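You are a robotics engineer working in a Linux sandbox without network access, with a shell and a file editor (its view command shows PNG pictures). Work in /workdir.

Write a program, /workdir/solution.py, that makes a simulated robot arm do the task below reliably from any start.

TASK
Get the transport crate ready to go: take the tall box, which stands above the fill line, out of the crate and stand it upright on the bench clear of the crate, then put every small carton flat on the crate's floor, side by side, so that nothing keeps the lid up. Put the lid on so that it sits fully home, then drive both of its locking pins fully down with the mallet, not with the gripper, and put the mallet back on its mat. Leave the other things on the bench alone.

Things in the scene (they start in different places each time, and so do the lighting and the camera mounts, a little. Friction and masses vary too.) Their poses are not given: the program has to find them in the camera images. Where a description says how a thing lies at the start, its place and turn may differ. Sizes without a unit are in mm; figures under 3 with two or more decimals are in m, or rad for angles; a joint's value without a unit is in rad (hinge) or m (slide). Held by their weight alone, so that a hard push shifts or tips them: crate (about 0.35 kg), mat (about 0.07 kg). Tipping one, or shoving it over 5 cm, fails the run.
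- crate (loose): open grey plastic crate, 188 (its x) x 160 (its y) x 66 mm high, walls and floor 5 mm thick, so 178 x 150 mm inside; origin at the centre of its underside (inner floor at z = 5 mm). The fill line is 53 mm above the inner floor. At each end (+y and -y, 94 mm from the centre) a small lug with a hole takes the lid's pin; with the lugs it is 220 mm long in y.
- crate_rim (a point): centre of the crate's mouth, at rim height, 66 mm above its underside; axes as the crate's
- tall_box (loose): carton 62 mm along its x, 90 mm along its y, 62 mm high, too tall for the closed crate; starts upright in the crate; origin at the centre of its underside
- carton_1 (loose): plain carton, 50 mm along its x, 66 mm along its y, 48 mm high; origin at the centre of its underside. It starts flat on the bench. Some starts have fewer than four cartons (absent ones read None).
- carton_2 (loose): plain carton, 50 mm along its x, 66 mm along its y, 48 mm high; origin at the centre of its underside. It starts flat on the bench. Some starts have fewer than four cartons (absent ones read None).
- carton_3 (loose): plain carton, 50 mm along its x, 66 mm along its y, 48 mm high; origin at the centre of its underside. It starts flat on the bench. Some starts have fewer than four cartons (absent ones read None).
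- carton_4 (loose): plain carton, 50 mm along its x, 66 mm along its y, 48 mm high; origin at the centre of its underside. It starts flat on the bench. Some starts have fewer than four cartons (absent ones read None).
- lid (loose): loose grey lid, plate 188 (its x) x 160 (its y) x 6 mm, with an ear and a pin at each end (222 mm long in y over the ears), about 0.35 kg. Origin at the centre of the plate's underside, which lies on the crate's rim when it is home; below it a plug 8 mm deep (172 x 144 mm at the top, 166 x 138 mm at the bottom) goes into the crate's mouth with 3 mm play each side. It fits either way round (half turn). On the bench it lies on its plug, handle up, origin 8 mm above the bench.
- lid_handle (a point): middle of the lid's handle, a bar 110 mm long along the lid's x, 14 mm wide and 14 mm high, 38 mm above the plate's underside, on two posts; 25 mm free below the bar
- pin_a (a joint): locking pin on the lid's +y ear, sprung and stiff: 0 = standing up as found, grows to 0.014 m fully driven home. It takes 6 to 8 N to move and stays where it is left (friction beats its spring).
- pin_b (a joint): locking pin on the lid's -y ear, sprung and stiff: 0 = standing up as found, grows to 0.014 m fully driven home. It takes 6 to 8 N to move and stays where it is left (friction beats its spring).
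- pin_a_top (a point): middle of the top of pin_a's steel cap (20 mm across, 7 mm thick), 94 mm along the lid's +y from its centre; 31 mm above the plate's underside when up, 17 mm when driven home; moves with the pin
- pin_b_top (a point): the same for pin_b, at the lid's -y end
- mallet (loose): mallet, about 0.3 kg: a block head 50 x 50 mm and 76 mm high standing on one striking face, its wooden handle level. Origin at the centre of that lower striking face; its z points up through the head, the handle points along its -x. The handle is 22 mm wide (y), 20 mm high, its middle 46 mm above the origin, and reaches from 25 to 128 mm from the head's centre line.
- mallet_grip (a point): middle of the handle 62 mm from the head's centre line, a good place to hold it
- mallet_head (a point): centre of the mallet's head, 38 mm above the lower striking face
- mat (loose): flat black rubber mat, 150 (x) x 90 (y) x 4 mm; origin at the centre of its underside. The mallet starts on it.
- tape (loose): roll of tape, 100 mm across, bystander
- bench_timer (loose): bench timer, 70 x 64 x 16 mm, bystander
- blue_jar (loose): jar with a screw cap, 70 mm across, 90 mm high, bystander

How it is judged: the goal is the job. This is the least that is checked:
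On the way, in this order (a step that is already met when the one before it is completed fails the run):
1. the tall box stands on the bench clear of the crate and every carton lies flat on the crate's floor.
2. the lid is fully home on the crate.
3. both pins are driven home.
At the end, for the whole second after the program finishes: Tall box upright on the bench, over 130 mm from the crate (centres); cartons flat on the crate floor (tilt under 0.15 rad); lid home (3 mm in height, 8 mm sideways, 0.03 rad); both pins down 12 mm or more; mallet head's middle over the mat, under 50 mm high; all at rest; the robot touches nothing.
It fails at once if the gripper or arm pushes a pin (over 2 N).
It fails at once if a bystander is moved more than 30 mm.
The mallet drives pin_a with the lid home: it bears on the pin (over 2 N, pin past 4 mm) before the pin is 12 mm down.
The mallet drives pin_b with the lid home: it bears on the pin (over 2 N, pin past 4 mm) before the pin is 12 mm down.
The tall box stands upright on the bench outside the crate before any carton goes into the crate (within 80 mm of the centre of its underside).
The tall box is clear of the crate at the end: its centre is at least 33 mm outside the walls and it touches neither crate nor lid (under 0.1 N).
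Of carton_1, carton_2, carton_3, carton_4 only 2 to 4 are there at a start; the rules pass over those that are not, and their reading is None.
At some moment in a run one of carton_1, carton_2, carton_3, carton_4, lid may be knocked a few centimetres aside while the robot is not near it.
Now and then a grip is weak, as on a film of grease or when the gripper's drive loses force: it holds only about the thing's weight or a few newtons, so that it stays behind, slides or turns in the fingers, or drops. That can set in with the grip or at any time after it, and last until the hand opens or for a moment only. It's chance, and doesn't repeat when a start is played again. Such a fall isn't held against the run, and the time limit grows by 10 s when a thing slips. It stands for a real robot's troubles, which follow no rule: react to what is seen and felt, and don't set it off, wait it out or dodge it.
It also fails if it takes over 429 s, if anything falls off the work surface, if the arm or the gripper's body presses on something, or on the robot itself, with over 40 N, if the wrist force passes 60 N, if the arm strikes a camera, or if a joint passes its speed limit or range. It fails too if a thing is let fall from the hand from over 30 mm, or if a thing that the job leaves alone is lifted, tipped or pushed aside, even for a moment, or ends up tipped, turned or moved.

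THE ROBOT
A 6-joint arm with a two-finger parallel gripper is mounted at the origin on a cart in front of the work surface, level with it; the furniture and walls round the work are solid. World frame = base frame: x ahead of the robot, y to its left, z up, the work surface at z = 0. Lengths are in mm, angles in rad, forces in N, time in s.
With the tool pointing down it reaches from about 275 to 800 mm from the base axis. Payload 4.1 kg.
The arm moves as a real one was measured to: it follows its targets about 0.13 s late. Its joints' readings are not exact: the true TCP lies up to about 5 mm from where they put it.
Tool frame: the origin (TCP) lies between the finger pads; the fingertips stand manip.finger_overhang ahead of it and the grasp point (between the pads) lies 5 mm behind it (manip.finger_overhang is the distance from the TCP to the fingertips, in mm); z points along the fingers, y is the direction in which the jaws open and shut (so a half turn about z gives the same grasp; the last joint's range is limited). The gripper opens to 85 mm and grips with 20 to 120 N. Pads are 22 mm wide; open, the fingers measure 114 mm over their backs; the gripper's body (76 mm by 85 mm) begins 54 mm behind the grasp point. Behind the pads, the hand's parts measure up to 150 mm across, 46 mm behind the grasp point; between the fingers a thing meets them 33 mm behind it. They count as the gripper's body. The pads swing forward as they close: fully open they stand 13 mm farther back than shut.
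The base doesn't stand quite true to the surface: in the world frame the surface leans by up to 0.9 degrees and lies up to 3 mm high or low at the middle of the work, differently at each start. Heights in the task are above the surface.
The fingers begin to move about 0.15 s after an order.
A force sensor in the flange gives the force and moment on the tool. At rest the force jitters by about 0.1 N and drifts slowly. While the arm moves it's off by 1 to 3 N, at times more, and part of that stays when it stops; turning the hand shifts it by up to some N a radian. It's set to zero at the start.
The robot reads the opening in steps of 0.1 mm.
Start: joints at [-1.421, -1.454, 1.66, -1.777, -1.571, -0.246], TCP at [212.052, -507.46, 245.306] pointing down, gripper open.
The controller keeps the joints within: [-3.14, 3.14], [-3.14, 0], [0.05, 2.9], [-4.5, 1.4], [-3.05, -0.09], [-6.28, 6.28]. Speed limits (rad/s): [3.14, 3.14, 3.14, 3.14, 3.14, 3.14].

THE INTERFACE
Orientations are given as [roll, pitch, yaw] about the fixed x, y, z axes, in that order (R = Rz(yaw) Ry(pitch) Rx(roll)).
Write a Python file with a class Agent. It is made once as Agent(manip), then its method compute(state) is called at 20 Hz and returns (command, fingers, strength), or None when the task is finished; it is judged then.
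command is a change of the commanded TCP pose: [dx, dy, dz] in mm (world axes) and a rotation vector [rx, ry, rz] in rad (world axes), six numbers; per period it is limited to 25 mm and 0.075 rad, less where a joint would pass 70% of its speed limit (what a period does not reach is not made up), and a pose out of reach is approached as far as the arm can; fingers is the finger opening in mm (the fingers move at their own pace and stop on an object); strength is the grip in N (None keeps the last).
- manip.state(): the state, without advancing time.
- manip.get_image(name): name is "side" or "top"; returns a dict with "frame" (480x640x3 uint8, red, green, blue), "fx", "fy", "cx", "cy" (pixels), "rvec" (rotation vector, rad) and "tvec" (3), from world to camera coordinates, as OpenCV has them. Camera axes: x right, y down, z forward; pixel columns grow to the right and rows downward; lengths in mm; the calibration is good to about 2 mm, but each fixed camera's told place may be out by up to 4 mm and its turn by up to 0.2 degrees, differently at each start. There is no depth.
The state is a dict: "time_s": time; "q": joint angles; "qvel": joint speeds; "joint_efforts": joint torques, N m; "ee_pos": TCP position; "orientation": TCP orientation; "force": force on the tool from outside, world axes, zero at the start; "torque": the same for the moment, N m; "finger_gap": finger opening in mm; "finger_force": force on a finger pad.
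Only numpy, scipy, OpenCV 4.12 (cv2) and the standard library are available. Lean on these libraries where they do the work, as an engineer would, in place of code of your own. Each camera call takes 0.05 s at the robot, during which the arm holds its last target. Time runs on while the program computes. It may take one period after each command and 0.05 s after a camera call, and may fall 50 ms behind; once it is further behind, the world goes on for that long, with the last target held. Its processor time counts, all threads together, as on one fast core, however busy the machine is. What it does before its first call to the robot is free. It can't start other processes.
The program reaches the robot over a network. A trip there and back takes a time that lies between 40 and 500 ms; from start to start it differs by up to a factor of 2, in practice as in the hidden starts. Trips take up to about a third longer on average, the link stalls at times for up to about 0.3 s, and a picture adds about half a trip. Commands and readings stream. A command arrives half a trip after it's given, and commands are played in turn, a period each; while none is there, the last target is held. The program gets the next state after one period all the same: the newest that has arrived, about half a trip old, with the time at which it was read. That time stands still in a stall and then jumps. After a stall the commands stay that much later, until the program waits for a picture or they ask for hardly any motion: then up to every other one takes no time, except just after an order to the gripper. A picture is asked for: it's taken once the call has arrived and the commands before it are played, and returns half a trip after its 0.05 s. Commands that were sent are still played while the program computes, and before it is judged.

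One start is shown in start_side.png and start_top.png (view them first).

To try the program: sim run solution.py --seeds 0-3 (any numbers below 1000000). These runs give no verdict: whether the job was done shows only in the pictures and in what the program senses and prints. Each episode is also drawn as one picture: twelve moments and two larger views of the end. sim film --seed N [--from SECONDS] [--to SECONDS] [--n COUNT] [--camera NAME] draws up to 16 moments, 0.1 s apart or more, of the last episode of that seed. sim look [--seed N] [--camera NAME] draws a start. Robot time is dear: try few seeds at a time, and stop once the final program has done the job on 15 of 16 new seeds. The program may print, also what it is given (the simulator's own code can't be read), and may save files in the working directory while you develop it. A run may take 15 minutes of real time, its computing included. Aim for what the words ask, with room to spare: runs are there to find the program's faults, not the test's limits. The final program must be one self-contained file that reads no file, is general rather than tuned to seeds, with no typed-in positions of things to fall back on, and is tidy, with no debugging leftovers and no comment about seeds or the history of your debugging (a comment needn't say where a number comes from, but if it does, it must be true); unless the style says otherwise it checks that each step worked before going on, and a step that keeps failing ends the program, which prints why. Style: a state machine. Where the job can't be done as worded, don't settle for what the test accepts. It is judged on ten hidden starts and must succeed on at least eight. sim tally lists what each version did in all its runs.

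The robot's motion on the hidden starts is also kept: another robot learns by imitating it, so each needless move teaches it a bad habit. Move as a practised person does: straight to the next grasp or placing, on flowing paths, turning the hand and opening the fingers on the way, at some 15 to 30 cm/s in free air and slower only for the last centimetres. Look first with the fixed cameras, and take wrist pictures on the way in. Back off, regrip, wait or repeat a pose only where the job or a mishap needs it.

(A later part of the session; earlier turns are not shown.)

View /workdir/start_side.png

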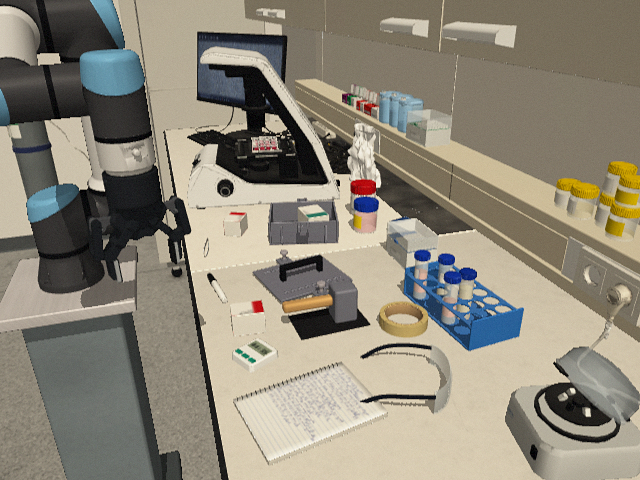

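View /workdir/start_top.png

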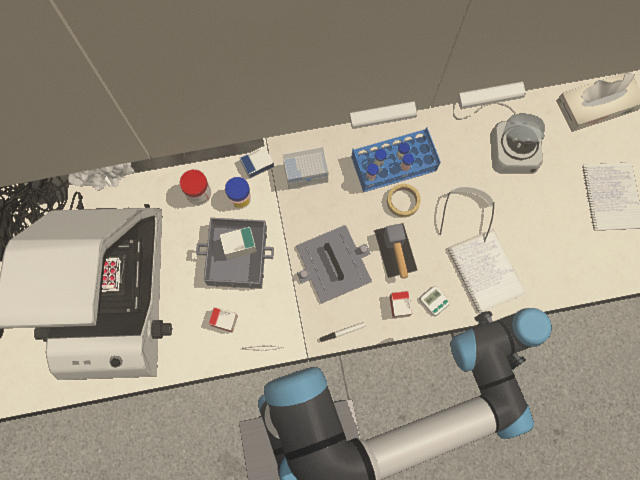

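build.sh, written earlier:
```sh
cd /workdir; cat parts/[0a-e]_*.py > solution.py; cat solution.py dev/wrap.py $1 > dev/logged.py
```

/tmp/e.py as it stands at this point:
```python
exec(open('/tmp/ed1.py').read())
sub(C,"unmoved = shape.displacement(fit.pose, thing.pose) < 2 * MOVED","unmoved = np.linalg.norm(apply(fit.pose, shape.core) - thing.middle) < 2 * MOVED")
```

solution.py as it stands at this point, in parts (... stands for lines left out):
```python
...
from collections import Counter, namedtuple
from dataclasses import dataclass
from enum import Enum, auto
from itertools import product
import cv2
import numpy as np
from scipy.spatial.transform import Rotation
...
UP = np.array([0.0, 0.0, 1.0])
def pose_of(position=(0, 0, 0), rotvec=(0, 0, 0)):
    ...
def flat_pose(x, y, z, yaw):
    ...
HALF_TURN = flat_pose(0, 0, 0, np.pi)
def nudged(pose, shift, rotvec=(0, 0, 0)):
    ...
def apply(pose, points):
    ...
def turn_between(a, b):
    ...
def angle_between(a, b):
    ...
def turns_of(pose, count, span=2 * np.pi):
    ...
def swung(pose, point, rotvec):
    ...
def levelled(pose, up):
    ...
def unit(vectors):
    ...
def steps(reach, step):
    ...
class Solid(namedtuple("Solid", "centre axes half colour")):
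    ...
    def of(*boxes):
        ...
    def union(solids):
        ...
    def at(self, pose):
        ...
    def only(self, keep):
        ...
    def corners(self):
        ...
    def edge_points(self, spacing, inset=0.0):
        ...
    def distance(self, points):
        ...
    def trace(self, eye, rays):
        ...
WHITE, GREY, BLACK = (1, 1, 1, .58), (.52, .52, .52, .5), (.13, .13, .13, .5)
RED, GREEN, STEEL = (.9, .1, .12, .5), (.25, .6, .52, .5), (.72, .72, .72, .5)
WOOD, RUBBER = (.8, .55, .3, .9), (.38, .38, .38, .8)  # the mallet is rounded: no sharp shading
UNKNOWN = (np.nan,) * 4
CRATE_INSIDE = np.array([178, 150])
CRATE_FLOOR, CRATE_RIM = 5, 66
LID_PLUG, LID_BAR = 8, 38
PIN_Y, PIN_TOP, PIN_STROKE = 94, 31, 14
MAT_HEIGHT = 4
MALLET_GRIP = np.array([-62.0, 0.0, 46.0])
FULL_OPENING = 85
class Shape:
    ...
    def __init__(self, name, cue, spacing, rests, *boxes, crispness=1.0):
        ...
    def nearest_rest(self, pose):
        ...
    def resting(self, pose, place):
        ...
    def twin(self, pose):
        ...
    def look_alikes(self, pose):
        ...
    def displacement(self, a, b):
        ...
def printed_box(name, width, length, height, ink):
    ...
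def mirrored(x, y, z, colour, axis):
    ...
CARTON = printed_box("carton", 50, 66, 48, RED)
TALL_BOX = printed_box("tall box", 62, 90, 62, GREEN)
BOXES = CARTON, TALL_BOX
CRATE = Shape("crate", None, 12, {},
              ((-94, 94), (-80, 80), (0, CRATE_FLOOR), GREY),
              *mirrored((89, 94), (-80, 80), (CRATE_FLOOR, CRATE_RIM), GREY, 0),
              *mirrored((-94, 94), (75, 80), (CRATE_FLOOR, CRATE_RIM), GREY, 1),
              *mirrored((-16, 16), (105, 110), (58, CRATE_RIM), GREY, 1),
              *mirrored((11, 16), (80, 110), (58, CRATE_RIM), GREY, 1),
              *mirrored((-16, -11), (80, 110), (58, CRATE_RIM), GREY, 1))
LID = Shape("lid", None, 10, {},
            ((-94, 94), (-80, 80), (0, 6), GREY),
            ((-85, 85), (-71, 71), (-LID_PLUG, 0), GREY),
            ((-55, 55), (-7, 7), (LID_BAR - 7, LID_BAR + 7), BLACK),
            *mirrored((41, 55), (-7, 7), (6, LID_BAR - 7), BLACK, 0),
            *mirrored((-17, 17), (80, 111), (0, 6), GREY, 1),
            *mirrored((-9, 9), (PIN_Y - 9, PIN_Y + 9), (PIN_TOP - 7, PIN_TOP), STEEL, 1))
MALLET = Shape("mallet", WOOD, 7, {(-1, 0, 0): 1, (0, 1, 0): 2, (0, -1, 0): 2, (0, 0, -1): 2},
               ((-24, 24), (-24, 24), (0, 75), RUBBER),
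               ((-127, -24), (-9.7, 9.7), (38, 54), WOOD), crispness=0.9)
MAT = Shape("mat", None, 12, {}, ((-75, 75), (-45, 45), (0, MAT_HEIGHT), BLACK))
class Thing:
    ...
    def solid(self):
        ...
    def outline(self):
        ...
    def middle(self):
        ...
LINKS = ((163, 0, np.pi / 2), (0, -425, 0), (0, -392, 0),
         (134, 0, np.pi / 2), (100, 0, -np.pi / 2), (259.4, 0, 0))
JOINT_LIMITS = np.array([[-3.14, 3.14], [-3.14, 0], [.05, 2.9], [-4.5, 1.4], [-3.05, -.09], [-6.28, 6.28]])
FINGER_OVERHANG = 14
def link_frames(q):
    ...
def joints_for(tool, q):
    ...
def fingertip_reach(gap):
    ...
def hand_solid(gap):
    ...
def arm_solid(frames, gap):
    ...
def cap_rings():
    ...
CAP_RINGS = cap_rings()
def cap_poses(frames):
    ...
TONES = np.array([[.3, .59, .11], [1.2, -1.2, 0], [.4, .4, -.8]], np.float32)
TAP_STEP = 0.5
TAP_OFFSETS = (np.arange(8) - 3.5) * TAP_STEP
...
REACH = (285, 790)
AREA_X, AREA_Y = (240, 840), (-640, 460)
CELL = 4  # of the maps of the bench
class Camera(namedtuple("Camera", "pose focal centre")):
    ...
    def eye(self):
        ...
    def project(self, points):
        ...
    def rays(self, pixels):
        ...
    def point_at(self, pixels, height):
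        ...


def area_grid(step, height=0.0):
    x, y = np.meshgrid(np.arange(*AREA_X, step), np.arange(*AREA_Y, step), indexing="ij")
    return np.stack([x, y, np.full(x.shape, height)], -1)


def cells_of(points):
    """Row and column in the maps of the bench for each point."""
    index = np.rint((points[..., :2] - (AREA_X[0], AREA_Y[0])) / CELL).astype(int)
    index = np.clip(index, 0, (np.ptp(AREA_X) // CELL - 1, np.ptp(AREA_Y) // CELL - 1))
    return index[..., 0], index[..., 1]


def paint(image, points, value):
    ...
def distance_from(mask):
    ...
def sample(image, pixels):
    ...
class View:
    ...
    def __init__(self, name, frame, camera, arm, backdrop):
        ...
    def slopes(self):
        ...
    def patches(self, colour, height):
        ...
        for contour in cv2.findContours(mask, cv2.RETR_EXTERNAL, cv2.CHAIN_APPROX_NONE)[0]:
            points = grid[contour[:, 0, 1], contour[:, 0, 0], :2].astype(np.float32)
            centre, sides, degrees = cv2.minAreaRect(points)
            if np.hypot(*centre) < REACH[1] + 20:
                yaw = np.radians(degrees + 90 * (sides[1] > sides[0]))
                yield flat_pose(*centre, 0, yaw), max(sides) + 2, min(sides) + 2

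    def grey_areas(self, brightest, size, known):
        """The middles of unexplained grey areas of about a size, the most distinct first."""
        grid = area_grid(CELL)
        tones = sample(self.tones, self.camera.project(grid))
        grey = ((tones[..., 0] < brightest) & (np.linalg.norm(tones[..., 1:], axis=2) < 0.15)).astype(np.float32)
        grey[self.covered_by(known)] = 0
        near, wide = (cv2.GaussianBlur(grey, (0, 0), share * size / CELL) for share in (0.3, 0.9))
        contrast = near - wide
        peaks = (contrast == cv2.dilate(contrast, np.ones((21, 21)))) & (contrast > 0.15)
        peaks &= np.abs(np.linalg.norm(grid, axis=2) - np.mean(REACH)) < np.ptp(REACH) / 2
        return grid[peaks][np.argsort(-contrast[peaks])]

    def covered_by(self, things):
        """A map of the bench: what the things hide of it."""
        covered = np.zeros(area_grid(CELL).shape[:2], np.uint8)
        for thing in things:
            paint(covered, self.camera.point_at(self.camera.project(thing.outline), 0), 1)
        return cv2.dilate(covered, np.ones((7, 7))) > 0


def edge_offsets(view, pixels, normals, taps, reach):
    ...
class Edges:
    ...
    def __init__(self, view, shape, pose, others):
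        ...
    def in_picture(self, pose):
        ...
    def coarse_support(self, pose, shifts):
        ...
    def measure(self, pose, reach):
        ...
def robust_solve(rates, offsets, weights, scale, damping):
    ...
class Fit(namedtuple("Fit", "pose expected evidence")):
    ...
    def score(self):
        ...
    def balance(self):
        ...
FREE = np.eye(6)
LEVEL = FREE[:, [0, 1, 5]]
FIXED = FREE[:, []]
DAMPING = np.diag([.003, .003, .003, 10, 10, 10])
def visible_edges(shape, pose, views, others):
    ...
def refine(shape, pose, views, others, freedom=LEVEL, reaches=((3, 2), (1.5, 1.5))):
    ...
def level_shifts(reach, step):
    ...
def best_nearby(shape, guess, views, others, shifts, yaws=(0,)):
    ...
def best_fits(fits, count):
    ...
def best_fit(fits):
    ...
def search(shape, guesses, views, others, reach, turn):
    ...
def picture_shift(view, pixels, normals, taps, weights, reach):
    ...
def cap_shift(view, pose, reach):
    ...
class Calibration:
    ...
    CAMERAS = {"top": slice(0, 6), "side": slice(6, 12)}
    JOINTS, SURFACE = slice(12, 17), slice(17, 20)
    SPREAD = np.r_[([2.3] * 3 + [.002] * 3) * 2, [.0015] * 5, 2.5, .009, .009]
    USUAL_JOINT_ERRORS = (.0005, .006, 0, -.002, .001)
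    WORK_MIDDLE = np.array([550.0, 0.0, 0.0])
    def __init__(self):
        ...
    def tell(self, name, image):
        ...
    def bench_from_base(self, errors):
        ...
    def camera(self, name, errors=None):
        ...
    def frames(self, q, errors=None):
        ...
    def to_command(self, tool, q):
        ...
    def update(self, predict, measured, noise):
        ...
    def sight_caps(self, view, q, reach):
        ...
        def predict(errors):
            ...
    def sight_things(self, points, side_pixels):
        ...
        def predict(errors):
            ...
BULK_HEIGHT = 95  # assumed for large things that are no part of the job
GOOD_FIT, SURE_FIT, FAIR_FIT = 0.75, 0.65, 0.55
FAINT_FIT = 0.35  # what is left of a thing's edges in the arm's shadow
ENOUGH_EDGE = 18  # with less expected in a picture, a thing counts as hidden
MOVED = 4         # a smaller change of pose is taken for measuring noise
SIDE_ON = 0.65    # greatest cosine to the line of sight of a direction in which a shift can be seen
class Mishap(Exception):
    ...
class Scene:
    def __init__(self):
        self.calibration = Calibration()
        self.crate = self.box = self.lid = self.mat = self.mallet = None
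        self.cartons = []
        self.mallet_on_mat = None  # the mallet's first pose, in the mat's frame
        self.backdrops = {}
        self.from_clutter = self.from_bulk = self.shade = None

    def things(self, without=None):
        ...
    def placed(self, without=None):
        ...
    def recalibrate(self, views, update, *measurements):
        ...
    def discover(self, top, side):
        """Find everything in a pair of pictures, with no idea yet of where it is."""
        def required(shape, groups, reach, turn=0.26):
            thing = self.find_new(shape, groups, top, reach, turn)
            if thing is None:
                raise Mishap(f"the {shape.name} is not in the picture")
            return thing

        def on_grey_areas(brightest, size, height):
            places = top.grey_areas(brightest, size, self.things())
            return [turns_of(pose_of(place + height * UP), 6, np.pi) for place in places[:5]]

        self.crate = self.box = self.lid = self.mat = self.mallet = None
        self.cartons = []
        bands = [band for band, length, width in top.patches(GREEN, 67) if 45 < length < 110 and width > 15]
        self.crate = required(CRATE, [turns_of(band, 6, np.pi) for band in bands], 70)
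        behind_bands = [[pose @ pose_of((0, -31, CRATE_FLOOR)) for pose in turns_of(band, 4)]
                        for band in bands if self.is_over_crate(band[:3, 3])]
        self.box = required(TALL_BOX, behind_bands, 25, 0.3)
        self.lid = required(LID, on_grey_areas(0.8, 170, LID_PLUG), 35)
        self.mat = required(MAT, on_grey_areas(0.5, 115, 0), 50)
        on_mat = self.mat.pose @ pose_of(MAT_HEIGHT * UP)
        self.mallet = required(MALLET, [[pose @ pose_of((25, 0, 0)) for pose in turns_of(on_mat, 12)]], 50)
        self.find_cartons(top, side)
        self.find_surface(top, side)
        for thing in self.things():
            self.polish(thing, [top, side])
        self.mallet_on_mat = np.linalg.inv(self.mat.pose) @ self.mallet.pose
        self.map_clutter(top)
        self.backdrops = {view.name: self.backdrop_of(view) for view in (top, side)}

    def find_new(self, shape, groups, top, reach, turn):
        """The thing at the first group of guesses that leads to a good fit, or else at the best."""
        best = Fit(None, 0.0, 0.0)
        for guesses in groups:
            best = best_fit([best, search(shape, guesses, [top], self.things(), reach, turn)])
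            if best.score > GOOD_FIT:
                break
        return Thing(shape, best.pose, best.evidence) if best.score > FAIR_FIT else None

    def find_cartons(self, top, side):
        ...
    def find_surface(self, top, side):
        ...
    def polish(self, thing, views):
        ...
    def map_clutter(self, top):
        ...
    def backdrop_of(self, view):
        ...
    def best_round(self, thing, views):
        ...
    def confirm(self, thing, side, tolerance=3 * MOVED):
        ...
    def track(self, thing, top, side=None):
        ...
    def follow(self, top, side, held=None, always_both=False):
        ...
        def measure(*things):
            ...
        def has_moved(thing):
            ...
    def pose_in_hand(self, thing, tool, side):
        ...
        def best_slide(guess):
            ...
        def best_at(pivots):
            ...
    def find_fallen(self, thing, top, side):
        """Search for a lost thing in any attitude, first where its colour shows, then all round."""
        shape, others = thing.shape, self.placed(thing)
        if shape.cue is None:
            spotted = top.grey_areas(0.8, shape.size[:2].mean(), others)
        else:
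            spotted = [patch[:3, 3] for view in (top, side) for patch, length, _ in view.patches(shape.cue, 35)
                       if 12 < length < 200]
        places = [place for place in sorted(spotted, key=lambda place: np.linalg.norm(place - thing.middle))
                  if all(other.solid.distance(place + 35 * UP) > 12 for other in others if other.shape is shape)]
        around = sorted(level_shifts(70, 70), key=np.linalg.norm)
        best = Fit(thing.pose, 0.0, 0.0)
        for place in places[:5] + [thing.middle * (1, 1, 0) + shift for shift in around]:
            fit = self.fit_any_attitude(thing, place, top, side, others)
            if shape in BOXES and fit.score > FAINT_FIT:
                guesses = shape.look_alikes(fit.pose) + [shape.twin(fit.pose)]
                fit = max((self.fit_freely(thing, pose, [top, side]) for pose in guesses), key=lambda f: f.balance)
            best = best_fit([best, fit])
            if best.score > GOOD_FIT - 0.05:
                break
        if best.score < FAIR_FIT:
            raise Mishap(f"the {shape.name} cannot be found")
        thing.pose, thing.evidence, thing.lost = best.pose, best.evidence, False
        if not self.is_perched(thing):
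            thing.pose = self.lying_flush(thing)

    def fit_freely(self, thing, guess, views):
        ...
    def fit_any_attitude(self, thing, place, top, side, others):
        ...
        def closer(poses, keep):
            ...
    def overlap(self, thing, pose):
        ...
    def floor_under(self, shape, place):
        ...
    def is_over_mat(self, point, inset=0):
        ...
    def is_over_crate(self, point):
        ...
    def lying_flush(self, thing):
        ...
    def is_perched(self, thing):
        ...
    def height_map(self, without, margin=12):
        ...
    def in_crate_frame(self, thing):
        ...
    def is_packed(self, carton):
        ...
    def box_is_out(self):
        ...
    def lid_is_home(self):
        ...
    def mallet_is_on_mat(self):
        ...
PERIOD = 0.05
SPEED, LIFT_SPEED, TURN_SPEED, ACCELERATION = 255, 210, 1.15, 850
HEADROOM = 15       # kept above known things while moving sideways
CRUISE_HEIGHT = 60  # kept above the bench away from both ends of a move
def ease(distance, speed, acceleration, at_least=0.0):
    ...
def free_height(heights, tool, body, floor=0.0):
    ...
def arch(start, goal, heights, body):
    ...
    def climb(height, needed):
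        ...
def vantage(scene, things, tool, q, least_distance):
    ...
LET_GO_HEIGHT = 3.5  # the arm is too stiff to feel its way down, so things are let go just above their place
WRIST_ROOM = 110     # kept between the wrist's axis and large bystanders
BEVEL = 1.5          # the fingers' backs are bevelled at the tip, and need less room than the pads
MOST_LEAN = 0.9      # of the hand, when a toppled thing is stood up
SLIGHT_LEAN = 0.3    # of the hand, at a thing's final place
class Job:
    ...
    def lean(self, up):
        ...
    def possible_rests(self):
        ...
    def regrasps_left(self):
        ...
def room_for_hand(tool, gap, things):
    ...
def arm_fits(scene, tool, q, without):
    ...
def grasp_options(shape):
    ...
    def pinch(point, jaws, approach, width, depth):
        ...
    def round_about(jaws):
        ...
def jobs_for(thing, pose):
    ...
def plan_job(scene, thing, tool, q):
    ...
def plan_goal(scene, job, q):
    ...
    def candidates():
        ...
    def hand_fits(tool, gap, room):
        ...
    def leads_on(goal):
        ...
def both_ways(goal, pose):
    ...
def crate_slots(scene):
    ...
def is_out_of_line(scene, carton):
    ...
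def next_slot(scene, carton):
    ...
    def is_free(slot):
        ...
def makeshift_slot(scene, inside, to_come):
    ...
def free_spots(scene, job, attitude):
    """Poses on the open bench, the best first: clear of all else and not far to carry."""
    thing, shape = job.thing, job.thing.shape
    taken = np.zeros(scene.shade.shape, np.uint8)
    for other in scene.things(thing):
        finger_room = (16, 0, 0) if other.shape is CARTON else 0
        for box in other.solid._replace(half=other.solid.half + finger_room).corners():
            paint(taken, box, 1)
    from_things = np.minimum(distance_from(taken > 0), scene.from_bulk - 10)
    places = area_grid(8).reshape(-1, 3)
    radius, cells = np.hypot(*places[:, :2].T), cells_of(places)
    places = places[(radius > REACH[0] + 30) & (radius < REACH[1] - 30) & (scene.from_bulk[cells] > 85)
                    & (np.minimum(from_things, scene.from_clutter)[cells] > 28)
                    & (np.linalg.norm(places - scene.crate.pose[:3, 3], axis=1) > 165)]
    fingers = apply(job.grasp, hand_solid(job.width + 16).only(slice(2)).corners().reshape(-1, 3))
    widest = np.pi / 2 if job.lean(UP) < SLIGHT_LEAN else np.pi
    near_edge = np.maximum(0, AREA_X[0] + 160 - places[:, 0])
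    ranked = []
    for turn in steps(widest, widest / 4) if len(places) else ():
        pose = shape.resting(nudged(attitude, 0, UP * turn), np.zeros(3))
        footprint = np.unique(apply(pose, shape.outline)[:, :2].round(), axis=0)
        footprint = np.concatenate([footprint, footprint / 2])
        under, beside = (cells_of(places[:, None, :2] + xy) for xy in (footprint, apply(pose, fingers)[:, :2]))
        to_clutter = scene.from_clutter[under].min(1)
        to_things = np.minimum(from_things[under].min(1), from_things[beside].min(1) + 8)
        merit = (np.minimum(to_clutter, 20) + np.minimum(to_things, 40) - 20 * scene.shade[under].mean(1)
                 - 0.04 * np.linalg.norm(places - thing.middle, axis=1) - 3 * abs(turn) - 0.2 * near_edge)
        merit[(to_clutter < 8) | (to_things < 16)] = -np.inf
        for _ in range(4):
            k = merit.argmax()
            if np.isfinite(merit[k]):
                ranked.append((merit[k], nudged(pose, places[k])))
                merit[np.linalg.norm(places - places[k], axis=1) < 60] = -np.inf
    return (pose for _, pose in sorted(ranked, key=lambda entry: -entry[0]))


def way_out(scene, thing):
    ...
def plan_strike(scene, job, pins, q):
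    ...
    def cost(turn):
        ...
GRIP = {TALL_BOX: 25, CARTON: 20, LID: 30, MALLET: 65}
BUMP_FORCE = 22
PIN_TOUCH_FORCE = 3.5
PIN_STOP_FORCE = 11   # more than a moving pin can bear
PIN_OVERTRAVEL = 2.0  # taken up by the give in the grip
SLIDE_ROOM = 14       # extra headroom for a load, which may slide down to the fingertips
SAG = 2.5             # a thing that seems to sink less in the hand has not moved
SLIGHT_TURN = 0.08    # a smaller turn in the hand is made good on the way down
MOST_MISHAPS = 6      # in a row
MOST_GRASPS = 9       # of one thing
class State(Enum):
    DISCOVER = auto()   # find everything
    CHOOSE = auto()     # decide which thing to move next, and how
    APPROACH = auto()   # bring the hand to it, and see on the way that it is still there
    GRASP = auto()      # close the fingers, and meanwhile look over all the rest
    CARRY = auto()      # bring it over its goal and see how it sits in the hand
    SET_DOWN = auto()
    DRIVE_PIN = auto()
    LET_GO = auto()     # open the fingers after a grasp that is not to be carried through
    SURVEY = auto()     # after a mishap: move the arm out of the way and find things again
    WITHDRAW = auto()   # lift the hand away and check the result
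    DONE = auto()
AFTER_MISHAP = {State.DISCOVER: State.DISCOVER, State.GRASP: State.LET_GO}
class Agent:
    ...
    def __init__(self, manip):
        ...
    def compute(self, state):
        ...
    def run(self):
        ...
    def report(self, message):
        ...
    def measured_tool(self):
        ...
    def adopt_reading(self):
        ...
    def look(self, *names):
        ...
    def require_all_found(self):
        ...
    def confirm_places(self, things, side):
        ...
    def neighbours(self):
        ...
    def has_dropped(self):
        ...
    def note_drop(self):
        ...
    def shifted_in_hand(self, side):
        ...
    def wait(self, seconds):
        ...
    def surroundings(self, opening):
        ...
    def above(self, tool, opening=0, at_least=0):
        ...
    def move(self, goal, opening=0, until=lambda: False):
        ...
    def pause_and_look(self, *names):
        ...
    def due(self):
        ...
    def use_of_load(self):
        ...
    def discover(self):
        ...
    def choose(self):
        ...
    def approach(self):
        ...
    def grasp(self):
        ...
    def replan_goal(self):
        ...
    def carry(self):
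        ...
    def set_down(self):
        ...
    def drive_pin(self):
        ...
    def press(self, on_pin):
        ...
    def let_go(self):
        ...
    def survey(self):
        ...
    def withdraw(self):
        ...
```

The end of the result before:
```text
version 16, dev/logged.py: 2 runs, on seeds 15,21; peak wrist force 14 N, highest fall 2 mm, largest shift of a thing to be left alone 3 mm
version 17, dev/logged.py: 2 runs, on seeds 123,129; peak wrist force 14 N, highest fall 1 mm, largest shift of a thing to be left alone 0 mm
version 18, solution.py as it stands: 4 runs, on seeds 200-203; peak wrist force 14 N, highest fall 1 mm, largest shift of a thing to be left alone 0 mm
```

```bash
cd /workdir && sim run solution.py --seeds 204-207 2>&1 | tail -50; sim tally | tail -1
```

```text
seed 204: ran (90.18 s, 2.54 s of it while the program computed)
  peaks (forces smoothed over 0.04 s; joint_speed as a share of its limit): {'wrist_N': 11.66, 'joint_speed': 0.52}
  printed:
    24.2 s, GRASP: the carton is not where it was
    88.7 s, the crate is packed, closed and locked, and the mallet is on its mat
seed 205: ran (11.07 s, 3.83 s of it while the program computed)
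  peaks (forces smoothed over 0.04 s; joint_speed as a share of its limit): {'wrist_N': 0.04, 'joint_speed': 0.0}
  printed:
    0.8 s, DISCOVER: the lid is not in the picture
    2.7 s, DISCOVER: the lid is not in the picture
    4.4 s, DISCOVER: the lid is not in the picture
    6.0 s, DISCOVER: the lid is not in the picture
    7.5 s, DISCOVER: the lid is not in the picture
    9.1 s, giving up in DISCOVER: the lid is not in the picture
seed 206: ran (71.05 s, 1.78 s of it while the program computed)
  peaks (forces smoothed over 0.04 s; joint_speed as a share of its limit): {'wrist_N': 13.04, 'joint_speed': 0.47}
  printed:
    26.3 s, CARRY: the carton slipped out of the fingers
    69.5 s, the crate is packed, closed and locked, and the mallet is on its mat
seed 207: ran (75.26 s, 3.1 s of it while the program computed)
  peaks (forces smoothed over 0.04 s; joint_speed as a share of its limit): {'wrist_N': 12.67, 'joint_speed': 0.46}
  printed:
    73.8 s, the crate is packed, closed and locked, and the mallet is on its mat
seed 204 drawn, picture: /workdir/pics/film_107_204.png
seed 206 drawn, picture: /workdir/pics/film_107_206.png
seed 207 drawn, picture: /workdir/pics/film_107_207.png
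4 run
version 18, solution.py as it stands: 8 runs, on seeds 200-207; peak wrist force 14 N, highest fall 1 mm, largest shift of a thing to be left alone 0 mm
```

```bash
cd /workdir && ls dev dev/* | head -80; cat dev/t_disc.py; cat dev/cap*.py 2>/dev/null; sim look --seed 205 --camera top
```

```text
dev/all.pkl
dev/capfit.pkl
dev/capfit.py
dev/capture.py
dev/common.py
dev/conf.pkl
dev/lg.py
dev/logged.py
dev/probe.py
dev/prof.py
dev/replay.py
dev/show.py
dev/summ.py
dev/t_cal.py
dev/t_conf.py
dev/t_conf2.py
dev/t_disc.py
dev/t_hand.py
dev/t_inh.py
dev/t_lid.py
dev/t_lid2.py
dev/t_plan.py
dev/t_touch.py
dev/t_twin.py
dev/t_vis.py
dev/t_x.py
dev/t_y.py
dev/v1.py
dev/v2.py
dev/v3.py
dev/v4.py
dev/wrap.py
dev/x_drop.py
dev/x_push.py
dev/x_weak.py

dev:
all.pkl
capfit.pkl
capfit.py
capture.py
common.py
conf.pkl
lg.py
logged.py
probe.py
prof.py
replay.py
show.py
summ.py
t_cal.py
t_conf.py
t_conf2.py
t_disc.py
t_hand.py
t_inh.py
t_lid.py
t_lid2.py
t_plan.py
t_touch.py
t_twin.py
t_vis.py
t_x.py
t_y.py
v1.py
v2.py
v3.py
v4.py
wrap.py
x_drop.py
x_push.py
x_weak.py
from replay import *
import sys
from common import load
from multiprocessing import Pool
class M:
    def __init__(s,i): s.d,_,s.s=load(i)
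    def get_image(s,n): return s.d[n]
    def state(s): return s.s
def one(i):
    m=M(i); a=Agent(m); a.reading=m.s; a.adopt_reading(); V=a.look('top','side'); sc=a.scene
    t0=time.process_time()
    try: sc.discover(*V)
    except Mishap as e: return '%d FAIL %s'%(i,e),[]
    out="%d %.1fs "%(i,time.process_time()-t0); ims=[]
    for th in sc.things():
        f=refine(th.shape,th.pose,V,sc.things(th),FIXED,((1.5,),)); out+=' %s %.2f'%(th.shape.name[:3],f.score)
        if th.shape in BOXES:
            g=refine(th.shape,th.shape.twin(th.pose),V,sc.things(th),reaches=((1.5,1.5),)); r,gg,b=sample(V[0].rgb,V[0].camera.project(apply(th.pose,th.shape.solid.centre[1:2]))[None])[0,0]; out+='(%.2f)'%((r-max(gg,b))/r if th.shape is CARTON else (gg-r)/gg)
    plans=[plan_job(sc,x,a.tool,a.q) for x in (sc.box,*sc.cartons,sc.lid,sc.mallet)]
    out+=' | '+' '.join('%.1f'%p[1] for p in plans)+' goal %s'%(plans[0][0].goal[:2,3].round() if plans[0][0] else None)
    v=V[0]; im=np.clip(sample(v.rgb,v.camera.project(area_grid(CELL/2,45)))*220,0,255).astype(np.uint8)
    for th in sc.things()+([Thing(TALL_BOX,plans[0][0].goal)] if plans[0][0] else []):
        c=th.solid.corners()[0]; c=v.camera.point_at(v.camera.project(c[c[:,2]>c[:,2].mean()]),45)
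        h=cv2.convexHull(np.rint(((c[:,:2]-(AREA_X[0],AREA_Y[0]))/2)[:,::-1]).astype(np.int32)); cv2.polylines(im,[h],True,(0,0,255) if th in sc.things() else (255,0,255),1)
    im=np.ascontiguousarray(im[::-1,::-1][10:290,40:500]); cv2.putText(im,str(i),(3,20),0,.7,(0,160,0),2)
    return out,im
if __name__=='__main__':
    a,b=int(sys.argv[1]),int(sys.argv[2]); R=Pool(4).map(one,range(a,b))
    for o,_ in R: print(o)
    I=[im for _,im in R if len(im)]
    for k in range(0,len(I),20): save('d%d'%(k//20),grid(I[k:k+20],4))
from common import *
import glob
from scipy.spatial.transform import Rotation as Ro
from scipy.optimize import least_squares
from v3 import fk as fk0
def fk(q): return fk0(q,d=(163,0,0,134,100,100),a=(0,-425,-392,0,0,0))
ang=np.linspace(0,2*np.pi,48,endpoint=False)
def cap_frames(q):
    T=fk(q); o=[t[:3,3] for t in T]; z=[t[:3,2] for t in T]
    fa=(o[2]-o[1])/392
    return [(o[2],-z[2],fa),(o[3],-z[3],z[2]),(o[4],-z[4],z[3])]
def cap_pts(fr,sh,k):
    o,a,b=fr; c=np.cross(a,b)
    h1,r1,h2,r2,h3,r3,sl,dA,dB,e1,e2=sh
    o=o+a*(dA,dB,0)[k]
    rad=np.cos(ang)[:,None]*b+np.sin(ang)[:,None]*c
    P=np.vstack([o+a*h1+r1*rad+e1*b,o+a*h2+r2*rad+e1*b,o+a*(h3-sl*np.cos(ang))[:,None]+r3*rad+e2*b])
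    return P,np.vstack([rad*0+a,rad,rad])
def cam(c,e):
    R=cv2.Rodrigues(c['rvec'])[0]; C=-R.T@c['tvec']
    return R@Ro.from_rotvec(e[3:]).as_matrix().T, C+e[:3]
def pr(c,RC,P):
    X=(P-RC[1])@RC[0].T
    return X[:,:2]/X[:,2:]*c['fx']+[c['cx'],c['cy']]
def outline(c,RC,fr,sh,k):
    P,N=cap_pts(fr,sh,k); uv=pr(c,RC,P)
    v=RC[1]-fr[0]; v/=np.linalg.norm(v)
    ok=np.ones(len(P),bool); ok[96:]=(N[96:]@v+0.12*(fr[1]@v))>-0.05
    idx=np.flatnonzero(ok)[cv2.convexHull(uv[ok].astype(np.float32),returnPoints=False)[:,0]]
    a=uv[idx]; b=np.roll(a,-1,0); L=np.linalg.norm(b-a,axis=1); s=np.r_[0,np.cumsum(L)]
    t=np.linspace(0,s[-1],40,endpoint=False); j=np.searchsorted(s,t,'right')-1; w=(t-s[j])/L[j]
    d=(b-a)[j]/L[j,None]; n=np.c_[d[:,1],-d[:,0]]; p=a[j]+w[:,None]*(b-a)[j]
    n*=np.sign(((p-a.mean(0))*n).sum(1))[:,None]
    return idx[j],np.roll(idx,-1)[j],w,p,n
def edges(ch,p,n,reach):
    s=np.arange(-reach-2,reach+2.01,0.25)
    uv=(p[:,None]+s[:,None]*n[:,None]).astype(np.float32)
    pf=cv2.remap(ch,uv[...,0],uv[...,1],cv2.INTER_LINEAR)
    g=pf[:,:-8]-pf[:,8:]; s=s[4:-4]
    k=g[:,4:-4].argmax(1)+4; r=np.arange(len(p)); pk=g[r,k]
    w=np.clip(g-0.5*pk[:,None],0,None)*(abs(s-s[k][:,None])<2)
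    return (w*s).sum(1)/(w.sum(1)+1e-6),pk
runs=[[(d,s['q']) for d,s,*_ in pickle.load(open(f,'rb'))[1]] for f in sorted(glob.glob('../data/probe*'))]
runs+=[[(load(i)[0],load(i)[2]['q'])] for i in range(20)]
sh=np.array([56,28,50,34,25,38,14,0,0,0,0.]); E=np.zeros((len(runs),17))
sig=np.r_[[2.3]*3,[.002]*3,[2.3]*3,[.002]*3,[.002]*5]
def measure(reach):
    M=[]
    for r,run in enumerate(runs):
        for j,(d,q) in enumerate(run):
            F=cap_frames(q+np.r_[E[r,12:],0])
            for ci,nme in enumerate(('top','side')):
                c=d[nme]; RC=cam(c,E[r,ci*6:ci*6+6]); f=c['frame'].astype(np.float32); ch=f[...,1]-f[...,0]
                for k in range(3):
                    if nme=='side' and k==1: continue
                    v=RC[1]-F[k][0]
                    if v@F[k][1]/np.linalg.norm(v)<-0.3: continue
                    i0,i1,w,p,n=outline(c,RC,F[k],sh,k)
                    off,pk=edges(ch,p,n,reach); ok=pk>20
                    if ok.sum()>20: M.append((r,j,ci,k,i0[ok],i1[ok],w[ok],(p+off[:,None]*n)[ok],n[ok]))
    return M
def res1(m,sh,e):
    r,j,ci,k,i0,i1,w,p,n=m; d,q=runs[r][j]; c=d[('top','side')[ci]]
    P,_=cap_pts(cap_frames(q+np.r_[e[12:],0])[k],sh,k)
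    uv=pr(c,cam(c,e[ci*6:ci*6+6]),P[i0]*(1-w[:,None])+P[i1]*w[:,None])
    return ((uv-p)*n).sum(1)
import sys
if len(sys.argv)>1: sig[12:]=float(sys.argv[1])
for it,reach in enumerate((7,6,4,3,2,2,2)):
    M=measure(reach); n=len(sh)+E.size; H=np.zeros((n,n)); g=np.zeros(n); allr=[]
    for m in M:
        r=m[0]; r0=res1(m,sh,E[r]); x=np.r_[sh,E[r]]; J=[]
        st=np.r_[np.full(len(sh),.1),sig*.05]
        for i in range(len(x)):
            y=x.copy(); y[i]+=st[i]; J.append((res1(m,y[:len(sh)],y[len(sh):])-r0)/st[i])
        J=np.array(J).T; w=1/(1+(r0/(reach*.35))**2)/0.8**2
        ix=np.r_[np.arange(len(sh)),len(sh)+r*17+np.arange(17)]
        H[np.ix_(ix,ix)]+=J.T@(J*w[:,None]); g[ix]+=J.T@(w*r0); allr.append(r0)
    pw=np.r_[np.full(len(sh),.02),np.tile(1/sig**2,len(runs))]; H+=np.diag(pw); g+=pw*np.r_[sh*0,E.ravel()]
    dx=-np.linalg.solve(H,g); sh+=dx[:len(sh)]; E+=dx[len(sh):].reshape(E.shape)
    print(it,sh.round(1),np.median(abs(np.concatenate(allr))).round(3))
np.set_printoptions(linewidth=200,suppress=True)
print((E[:3]/sig).round(2)); print('mean',(E/sig).mean(0).round(2)); print('sd',(E/sig).std(0).round(2))
for ci in (0,1):
  for k in range(3):
    S=[]
    for m in M:
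        if m[0]<3 and m[2]==ci and m[3]==k:
            r0=res1(m,sh,E[m[0]]); S.append(least_squares(lambda t:m[8]@t-r0,[0,0],loss='cauchy',f_scale=.5).x)
    if S: print(ci,k,len(S),np.mean(S,0).round(2),np.std(S,0).round(2))
for r in range(3):
    out=[]
    for d,q in runs[r][1:]:
        T0,T1=fk(q)[-1],fk(q+np.r_[E[r,12:],0])[-1]
        out.append((T1-T0)@[0,0,159.4,1])
    print(np.array(out)[:,:3].mean(0).round(1),np.array(out)[:,:3].std(0).round(1))
pickle.dump((sh,E),open('capfit.pkl','wb'))
import pickle, time, os, glob
import numpy as np
class Agent:
    def __init__(self, manip):
        self.m = manip
    def compute(self, s):
        d = {n: self.m.get_image(n) for n in ("top", "side")}
        d2 = None



        pickle.dump((d,d2,s), open("/workdir/data/cap_%d.pkl" % (time.time()*1000), "wb"))
        return None
picture: /workdir/pics/look_7.png
```

View /workdir/pics/look_7.png

```bash
cd /workdir && cat dev/common.py | head -30; sim run dev/capture.py --seeds 205 | tail -4; ls data/cap_* | wc -l
```

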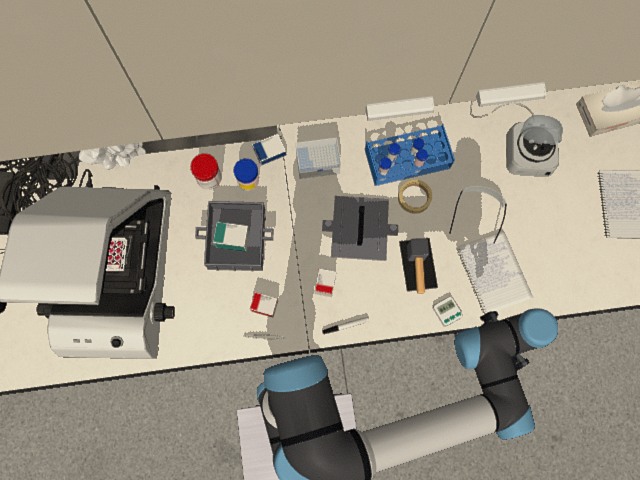

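```text
import pickle, numpy as np, cv2
def load(i):
    return pickle.load(open(f'/workdir/data/s{i}.pkl','rb'))
def proj(c, P):
    R=cv2.Rodrigues(np.array(c['rvec']))[0]
    X=np.asarray(P,float)@R.T+c['tvec']
    return np.stack([c['fx']*X[...,0]/X[...,2]+c['cx'], c['fy']*X[...,1]/X[...,2]+c['cy']],-1)
def ortho(c,z=0,x=(230,830),y=(-450,450),res=1.0):
    xs=np.arange(x[1],x[0],-res); ys=np.arange(y[1],y[0],-res)
    X,Y=np.meshgrid(xs,ys,indexing='ij')
    uv=proj(c,np.stack([X,Y,np.full_like(X,z)],-1)).astype(np.float32)
    return cv2.remap(c['frame'],uv[...,0],uv[...,1],cv2.INTER_CUBIC)
def save(n,im): cv2.imwrite(f'/workdir/pics/{n}.png',im[...,::-1])
seed 205: ran (2.29 s)
  peaks (forces smoothed over 0.04 s; joint_speed as a share of its limit): {'wrist_N': 0.04, 'joint_speed': 0.0}
1 run
1
```

```bash
cd /workdir && mv data/cap_*.pkl data/s50.pkl && cd dev && export OMP_NUM_THREADS=1 OPENBLAS_NUM_THREADS=1 && cat > t_205.py <<'EOF'
from t_disc import *
m=M(50); a=Agent(m); a.reading=m.s; a.adopt_reading(); V=a.look('top','side'); sc=a.scene; top=V[0]
try: sc.discover(*V)
except Mishap as e: print(e)
print('true',top.camera.point_at(np.array([360.,227]),14))
for b in (0.8,0.65,0.5):
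  P=top.grey_areas(b,170,sc.things()); print(b,P)
  for p in P[:5]:
    f=search(LID,turns_of(pose_of(p+8*UP),6,np.pi),[top],sc.things(),35,.26); print('   ',f.score,f.pose[:3,3])
p=top.camera.point_at(np.array([360.,227]),14)*(1,1,0)
f=search(LID,turns_of(pose_of(p+8*UP),6,np.pi),[top],sc.things(),35,.26); print('true',f.score,f.pose[:3,3])
print(top.tones[215,345],top.tones[215,310],top.tones[250,420], top.tones[280,360])
EOF
python3 t_205.py
```

```text
the lid is not in the picture
true [ 613.9 -255.5   14. ]
0.8 [[ 524.  456.    0.]
 [ 668. -164.    0.]
 [ 240. -640.    0.]
 [ 364.  -20.    0.]
 [ 240. -348.    0.]
 [ 240.  224.    0.]
 [ 240.  336.    0.]]
    0.34812702914998156 [539.4 436.9   8. ]
    0.34899275685172526 [ 629.4 -183.3    8. ]
    0.05739776605939639 [ 210.4 -608.8    8. ]
    0.277792082646103 [354.6  -6.9   8. ]
    0.1113505815269516 [ 276.8 -355.3    8. ]
0.65 [[ 620. -256.    0.]
 [ 240. -640.    0.]
 [ 524.  456.    0.]
 [ 240. -164.    0.]
 [ 240. -416.    0.]]
    0.8791311082037901 [ 614.6 -255.     8. ]
    0.05739776605939639 [ 210.4 -608.8    8. ]
    0.34812702914998156 [539.4 436.9   8. ]
    0.26811909183101806 [ 274.5 -153.9    8. ]
    0.11909443492588408 [ 272.9 -463.3    8. ]
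0.5 [[ 620. -256.    0.]
 [ 240. -640.    0.]
 [ 528.  456.    0.]
 [ 508. -400.    0.]]
    0.8791311082037901 [ 614.6 -255.     8. ]
    0.05739776605939639 [ 210.4 -608.8    8. ]
    0.34827722514322995 [539.4 436.9   8. ]
    0.18500011824826784 [ 503.8 -367.     8. ]
true 0.8797502624261615 [ 614.6 -255.     8. ]
[ 0.3  0.  -0. ] [0.7 0.  0. ] [ 0.4 -0.  -0. ] [ 1. -0.  0.]
```

```bash
cd /workdir && cat > /tmp/e_grey.py <<'EOF'
exec(open('/tmp/ed1.py').read())
between(B,"    def grey_areas(","    def covered_by(",'''    def grey_areas(self, size, known):
        """The middles of unexplained grey areas of about a size, the most distinct first.

        Several limits of brightness are tried, as the light varies and a shadow can adjoin an area.
        """
        grid = area_grid(CELL)
        tones = sample(self.tones, self.camera.project(grid))
        colourless = (np.linalg.norm(tones[..., 1:], axis=2) < 0.15) & ~self.covered_by(known)
        usable = within_reach(grid) & (grid[..., 0] > AREA_X[0] + 20)
        peaks = []
        for brightest in (0.35, 0.5, 0.65, 0.8):
            grey = (colourless & (tones[..., 0] < brightest)).astype(np.float32)
            near, wide = (cv2.GaussianBlur(grey, (0, 0), share * size / CELL) for share in (0.3, 0.9))
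            contrast = near - wide
            is_peak = usable & (contrast == cv2.dilate(contrast, np.ones((21, 21)))) & (contrast > 0.15)
            peaks += zip(contrast[is_peak], grid[is_peak])
        places = []
        for _, place in sorted(peaks, key=lambda peak: -peak[0]):
            if all(np.linalg.norm(place - other) > 25 for other in places):
                places.append(place)
        return places

''')
sub(B,'''def cells_of(points):''','''def within_reach(points, margin=0):
    radius = np.linalg.norm(points[..., :2], axis=-1)
    return (radius > REACH[0] + margin) & (radius < REACH[1] - margin)


def cells_of(points):''')
sub(D,"""    radius, cells = np.hypot(*places[:, :2].T), cells_of(places)
    places = places[(radius > REACH[0] + 30) & (radius < REACH[1] - 30) & (scene.from_bulk[cells] > 85)
""","""    cells = cells_of(places)
    places = places[within_reach(places, 30) & (scene.from_bulk[cells] > 85)
""")
between(C,"        def required(shape, groups, reach, turn=0.26):","        self.crate = self.box = self.lid = self.mat = self.mallet = None\n        self.cartons = []\n        bands",'''        def required(shape, groups, reach, fallback=()):
            thing = self.find_new(shape, groups, top, reach) or self.find_new(shape, fallback, top, 45)
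            if thing is None:
                raise Mishap(f"the {shape.name} is not in the picture")
            return thing

        def any_way_round(places, height):
            return (turns_of(pose_of(place + height * UP), 6, np.pi) for place in places)

        def grey_thing(shape, height):
            likely = top.grey_areas(shape.size[:2].mean(), self.things())[:4]
            return required(shape, any_way_round(likely, height), 45, any_way_round(everywhere, height))

        everywhere = area_grid(80)[within_reach(area_grid(80))]
''')
sub(C,"self.crate = required(CRATE, [turns_of(band, 6, np.pi) for band in bands], 70)","self.crate = required(CRATE, [turns_of(band, 6, np.pi) for band in bands], 70, any_way_round(everywhere, 0))")
sub(C,"self.box = required(TALL_BOX, behind_bands, 25, 0.3)","""in_crate = turns_of(self.crate.pose @ pose_of(CRATE_FLOOR * UP), 12)
        self.box = required(TALL_BOX, behind_bands, 25, [in_crate])""")
sub(C,"""        self.lid = required(LID, on_grey_areas(0.8, 170, LID_PLUG), 35)
        self.mat = required(MAT, on_grey_areas(0.5, 115, 0), 50)
""","""        self.lid = grey_thing(LID, LID_PLUG)
        self.mat = grey_thing(MAT, 0)
""")
sub(C,"def find_new(self, shape, groups, top, reach, turn):","def find_new(self, shape, groups, top, reach, turn=0.28):")
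sub(C,"top.grey_areas(0.8, shape.size[:2].mean(), others)","top.grey_areas(shape.size[:2].mean(), others)")
EOF
python3 /tmp/e_grey.py && sh build.sh && python3 -m pyflakes solution.py; cd dev; export OMP_NUM_THREADS=1 OPENBLAS_NUM_THREADS=1
cat > t_rank.py <<'EOF'
from t_disc import *
def one(i):
    m=M(i); a=Agent(m); a.reading=m.s; a.adopt_reading(); V=a.look('top','side'); sc=a.scene; top=V[0]
    t0=time.process_time(); sc.discover(*V); out='%d %.1fs'%(i,time.process_time()-t0)
    for th,known in ((sc.lid,[sc.crate,sc.box]),(sc.mat,[sc.crate,sc.box,sc.lid])):
        P=np.array(top.grey_areas(th.shape.size[:2].mean(),known)); d=np.linalg.norm((P-th.middle)[:,:2],axis=1)
        out+='  %s %s'%(th.shape.name,d[:5].round().astype(int))
        # best wrong score over the whole bench
        ev=area_grid(80)[within_reach(area_grid(80))]
        if i%5==0:
            t0=time.process_time()
            F=[search(th.shape,turns_of(pose_of(p+th.pose[2,3]*UP),6,np.pi),[top],known,45,.28) for p in ev]
            good=[f.score for f in F if np.linalg.norm((f.pose-th.pose)[:2,3])<5]; bad=[f.score for f in F if np.linalg.norm((f.pose-th.pose)[:2,3])>=5]
            out+=' sweep good %.2f bad %.2f %.1fs'%(max(good,default=0),max(bad),time.process_time()-t0)
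    return out
for o in Pool(4).map(one,range(int(sys.argv[1]),int(sys.argv[2]))): print(o)
EOF
python3 t_rank.py 0 51
```

```text
0 1.4s  lid [  2 648 256] sweep good 0.87 bad 0.61 17.3s  mat [ 30 862   9 814 512] sweep good 0.78 bad 0.85 7.0s
1 2.0s  lid [299   8 592]  mat [ 14 891 863]
2 1.9s  lid [323   9 556 551]  mat [873  32   4 833]
3 1.9s  lid [  1 685 217]  mat [872  29  12 836]
4 1.9s  lid [682   4 214]  mat [900  30   7 863]
5 1.9s  lid [297   9 614 608] sweep good 0.93 bad 0.62 18.0s  mat [900  30  11 860] sweep good 0.85 bad 0.91 6.2s
6 2.2s  lid [308   7 608]  mat [908  31   9 868]
7 1.7s  lid [  4 643 221]  mat [  2 816 772]
8 1.9s  lid [  5 648 249]  mat [826  31  16 786]
9 1.8s  lid [283   9 519]  mat [809  32  10 762]
10 1.5s  lid [  4 711 171] sweep good 0.86 bad 0.51 18.9s  mat [875  30  10 847] sweep good 0.84 bad 0.78 7.0s
11 2.0s  lid [  2 655 201]  mat [820  25  13 781 723]
12 2.0s  lid [308   7 584]  mat [890  27  14 854]
13 2.4s  lid [379   7 477 480]  mat [495 839  35   4 200]
14 1.9s  lid [292   7 567]  mat [856  24  11 824]
15 2.0s  lid [720   3 186] sweep good 0.82 bad 0.56 20.3s  mat [916  28  13 879] sweep good 0.85 bad 0.85 6.8s
16 2.2s  lid [395   6 515]  mat [900  22  16 860]
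17 2.0s  lid [  1 674 224]  mat [901  31  14 829 869]
18 2.4s  lid [315   7 550]  mat [840  27   6 792]
19 2.0s  lid [332  10 567]  mat [888  29   3 848]
20 2.1s  lid [314  12 604] sweep good 0.93 bad 0.55 19.4s  mat [910  28   9 870] sweep good 0.92 bad 0.91 6.4s
21 2.0s  lid [337   7 558]  mat [892  26  12 852]
22 2.3s  lid [702   3 226]  mat [866  25  15 818]
23 1.9s  lid [  3 646 235]  mat [ 10 863  23 823 510]
24 2.7s  lid [349   9 328 579 558]  mat [901  29 427 334  46]
25 1.9s  lid [  3 698 196] sweep good 0.96 bad 0.60 18.4s  mat [ 14 876 836] sweep good 0.90 bad 0.84 6.9s
26 2.1s  lid [  3 674 177]  mat [836  24  11 808]
27 2.0s  lid [681   1 219]  mat [896  24  12 852]
28 2.2s  lid [293   8 537]  mat [  1 817 773 737 316]
29 1.9s  lid [  4 632 243]  mat [853  28   4 814]
30 1.8s  lid [316   8 588] sweep good 0.95 bad 0.56 19.6s  mat [899  25  12 855] sweep good 0.87 bad 0.75 7.0s
31 2.0s  lid [  6 652  54 235 237]  mat [885 464  30 411 815]
32 1.5s  lid [  3 706 187]  mat [886  34  12 846]
33 1.5s  lid [  6 668 236]  mat [ 19 902  14 835 862]
34 2.0s  lid [392   9 465]  mat [854  29 810   6]
35 1.9s  lid [322   8 530  44] sweep good 0.87 bad 0.63 20.2s  mat [844  30   7 800] sweep good 0.86 bad 0.85 7.0s
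36 1.9s  lid [  5 679 212]  mat [ 13 888 818 290 754]
37 2.5s  lid [342   8 561 558]  mat [886  27  13 842]
38 2.0s  lid [  4 735 191]  mat [922  23  12 882]
39 2.0s  lid [  6 684 180]  mat [ 18 863 819]
40 2.0s  lid [  5 628 266] sweep good 0.90 bad 0.57 21.3s  mat [897 360 377  24  12] sweep good 0.88 bad 0.85 6.9s
41 1.9s  lid [  9 632 158]  mat [798  21  15 754]
42 1.6s  lid [  6 741 171]  mat [ 22 902 846  13 854]
43 2.1s  lid [344  12 515]  mat [850  26   7 497 814]
44 2.3s  lid [346   8 568]  mat [903  11 867]
45 2.4s  lid [667   5 240] sweep good 0.91 bad 0.66 20.7s  mat [896  21  16 859] sweep good 0.91 bad 0.73 6.7s
46 1.6s  lid [  1 641 260]  mat [ 19 889 845]
47 1.8s  lid [  3 641 199]  mat [844  25   8 792]
48 2.2s  lid [276   7 674 639]  mat [469 922 109  15  28]
49 1.9s  lid [292   6 618]  mat [913  18  18 878]
50 1.8s  lid [  3 714  84 360 182] sweep good 0.88 bad 0.51 20.7s  mat [862 385  24 326 387] sweep good 0.89 bad 0.80 6.0s
```

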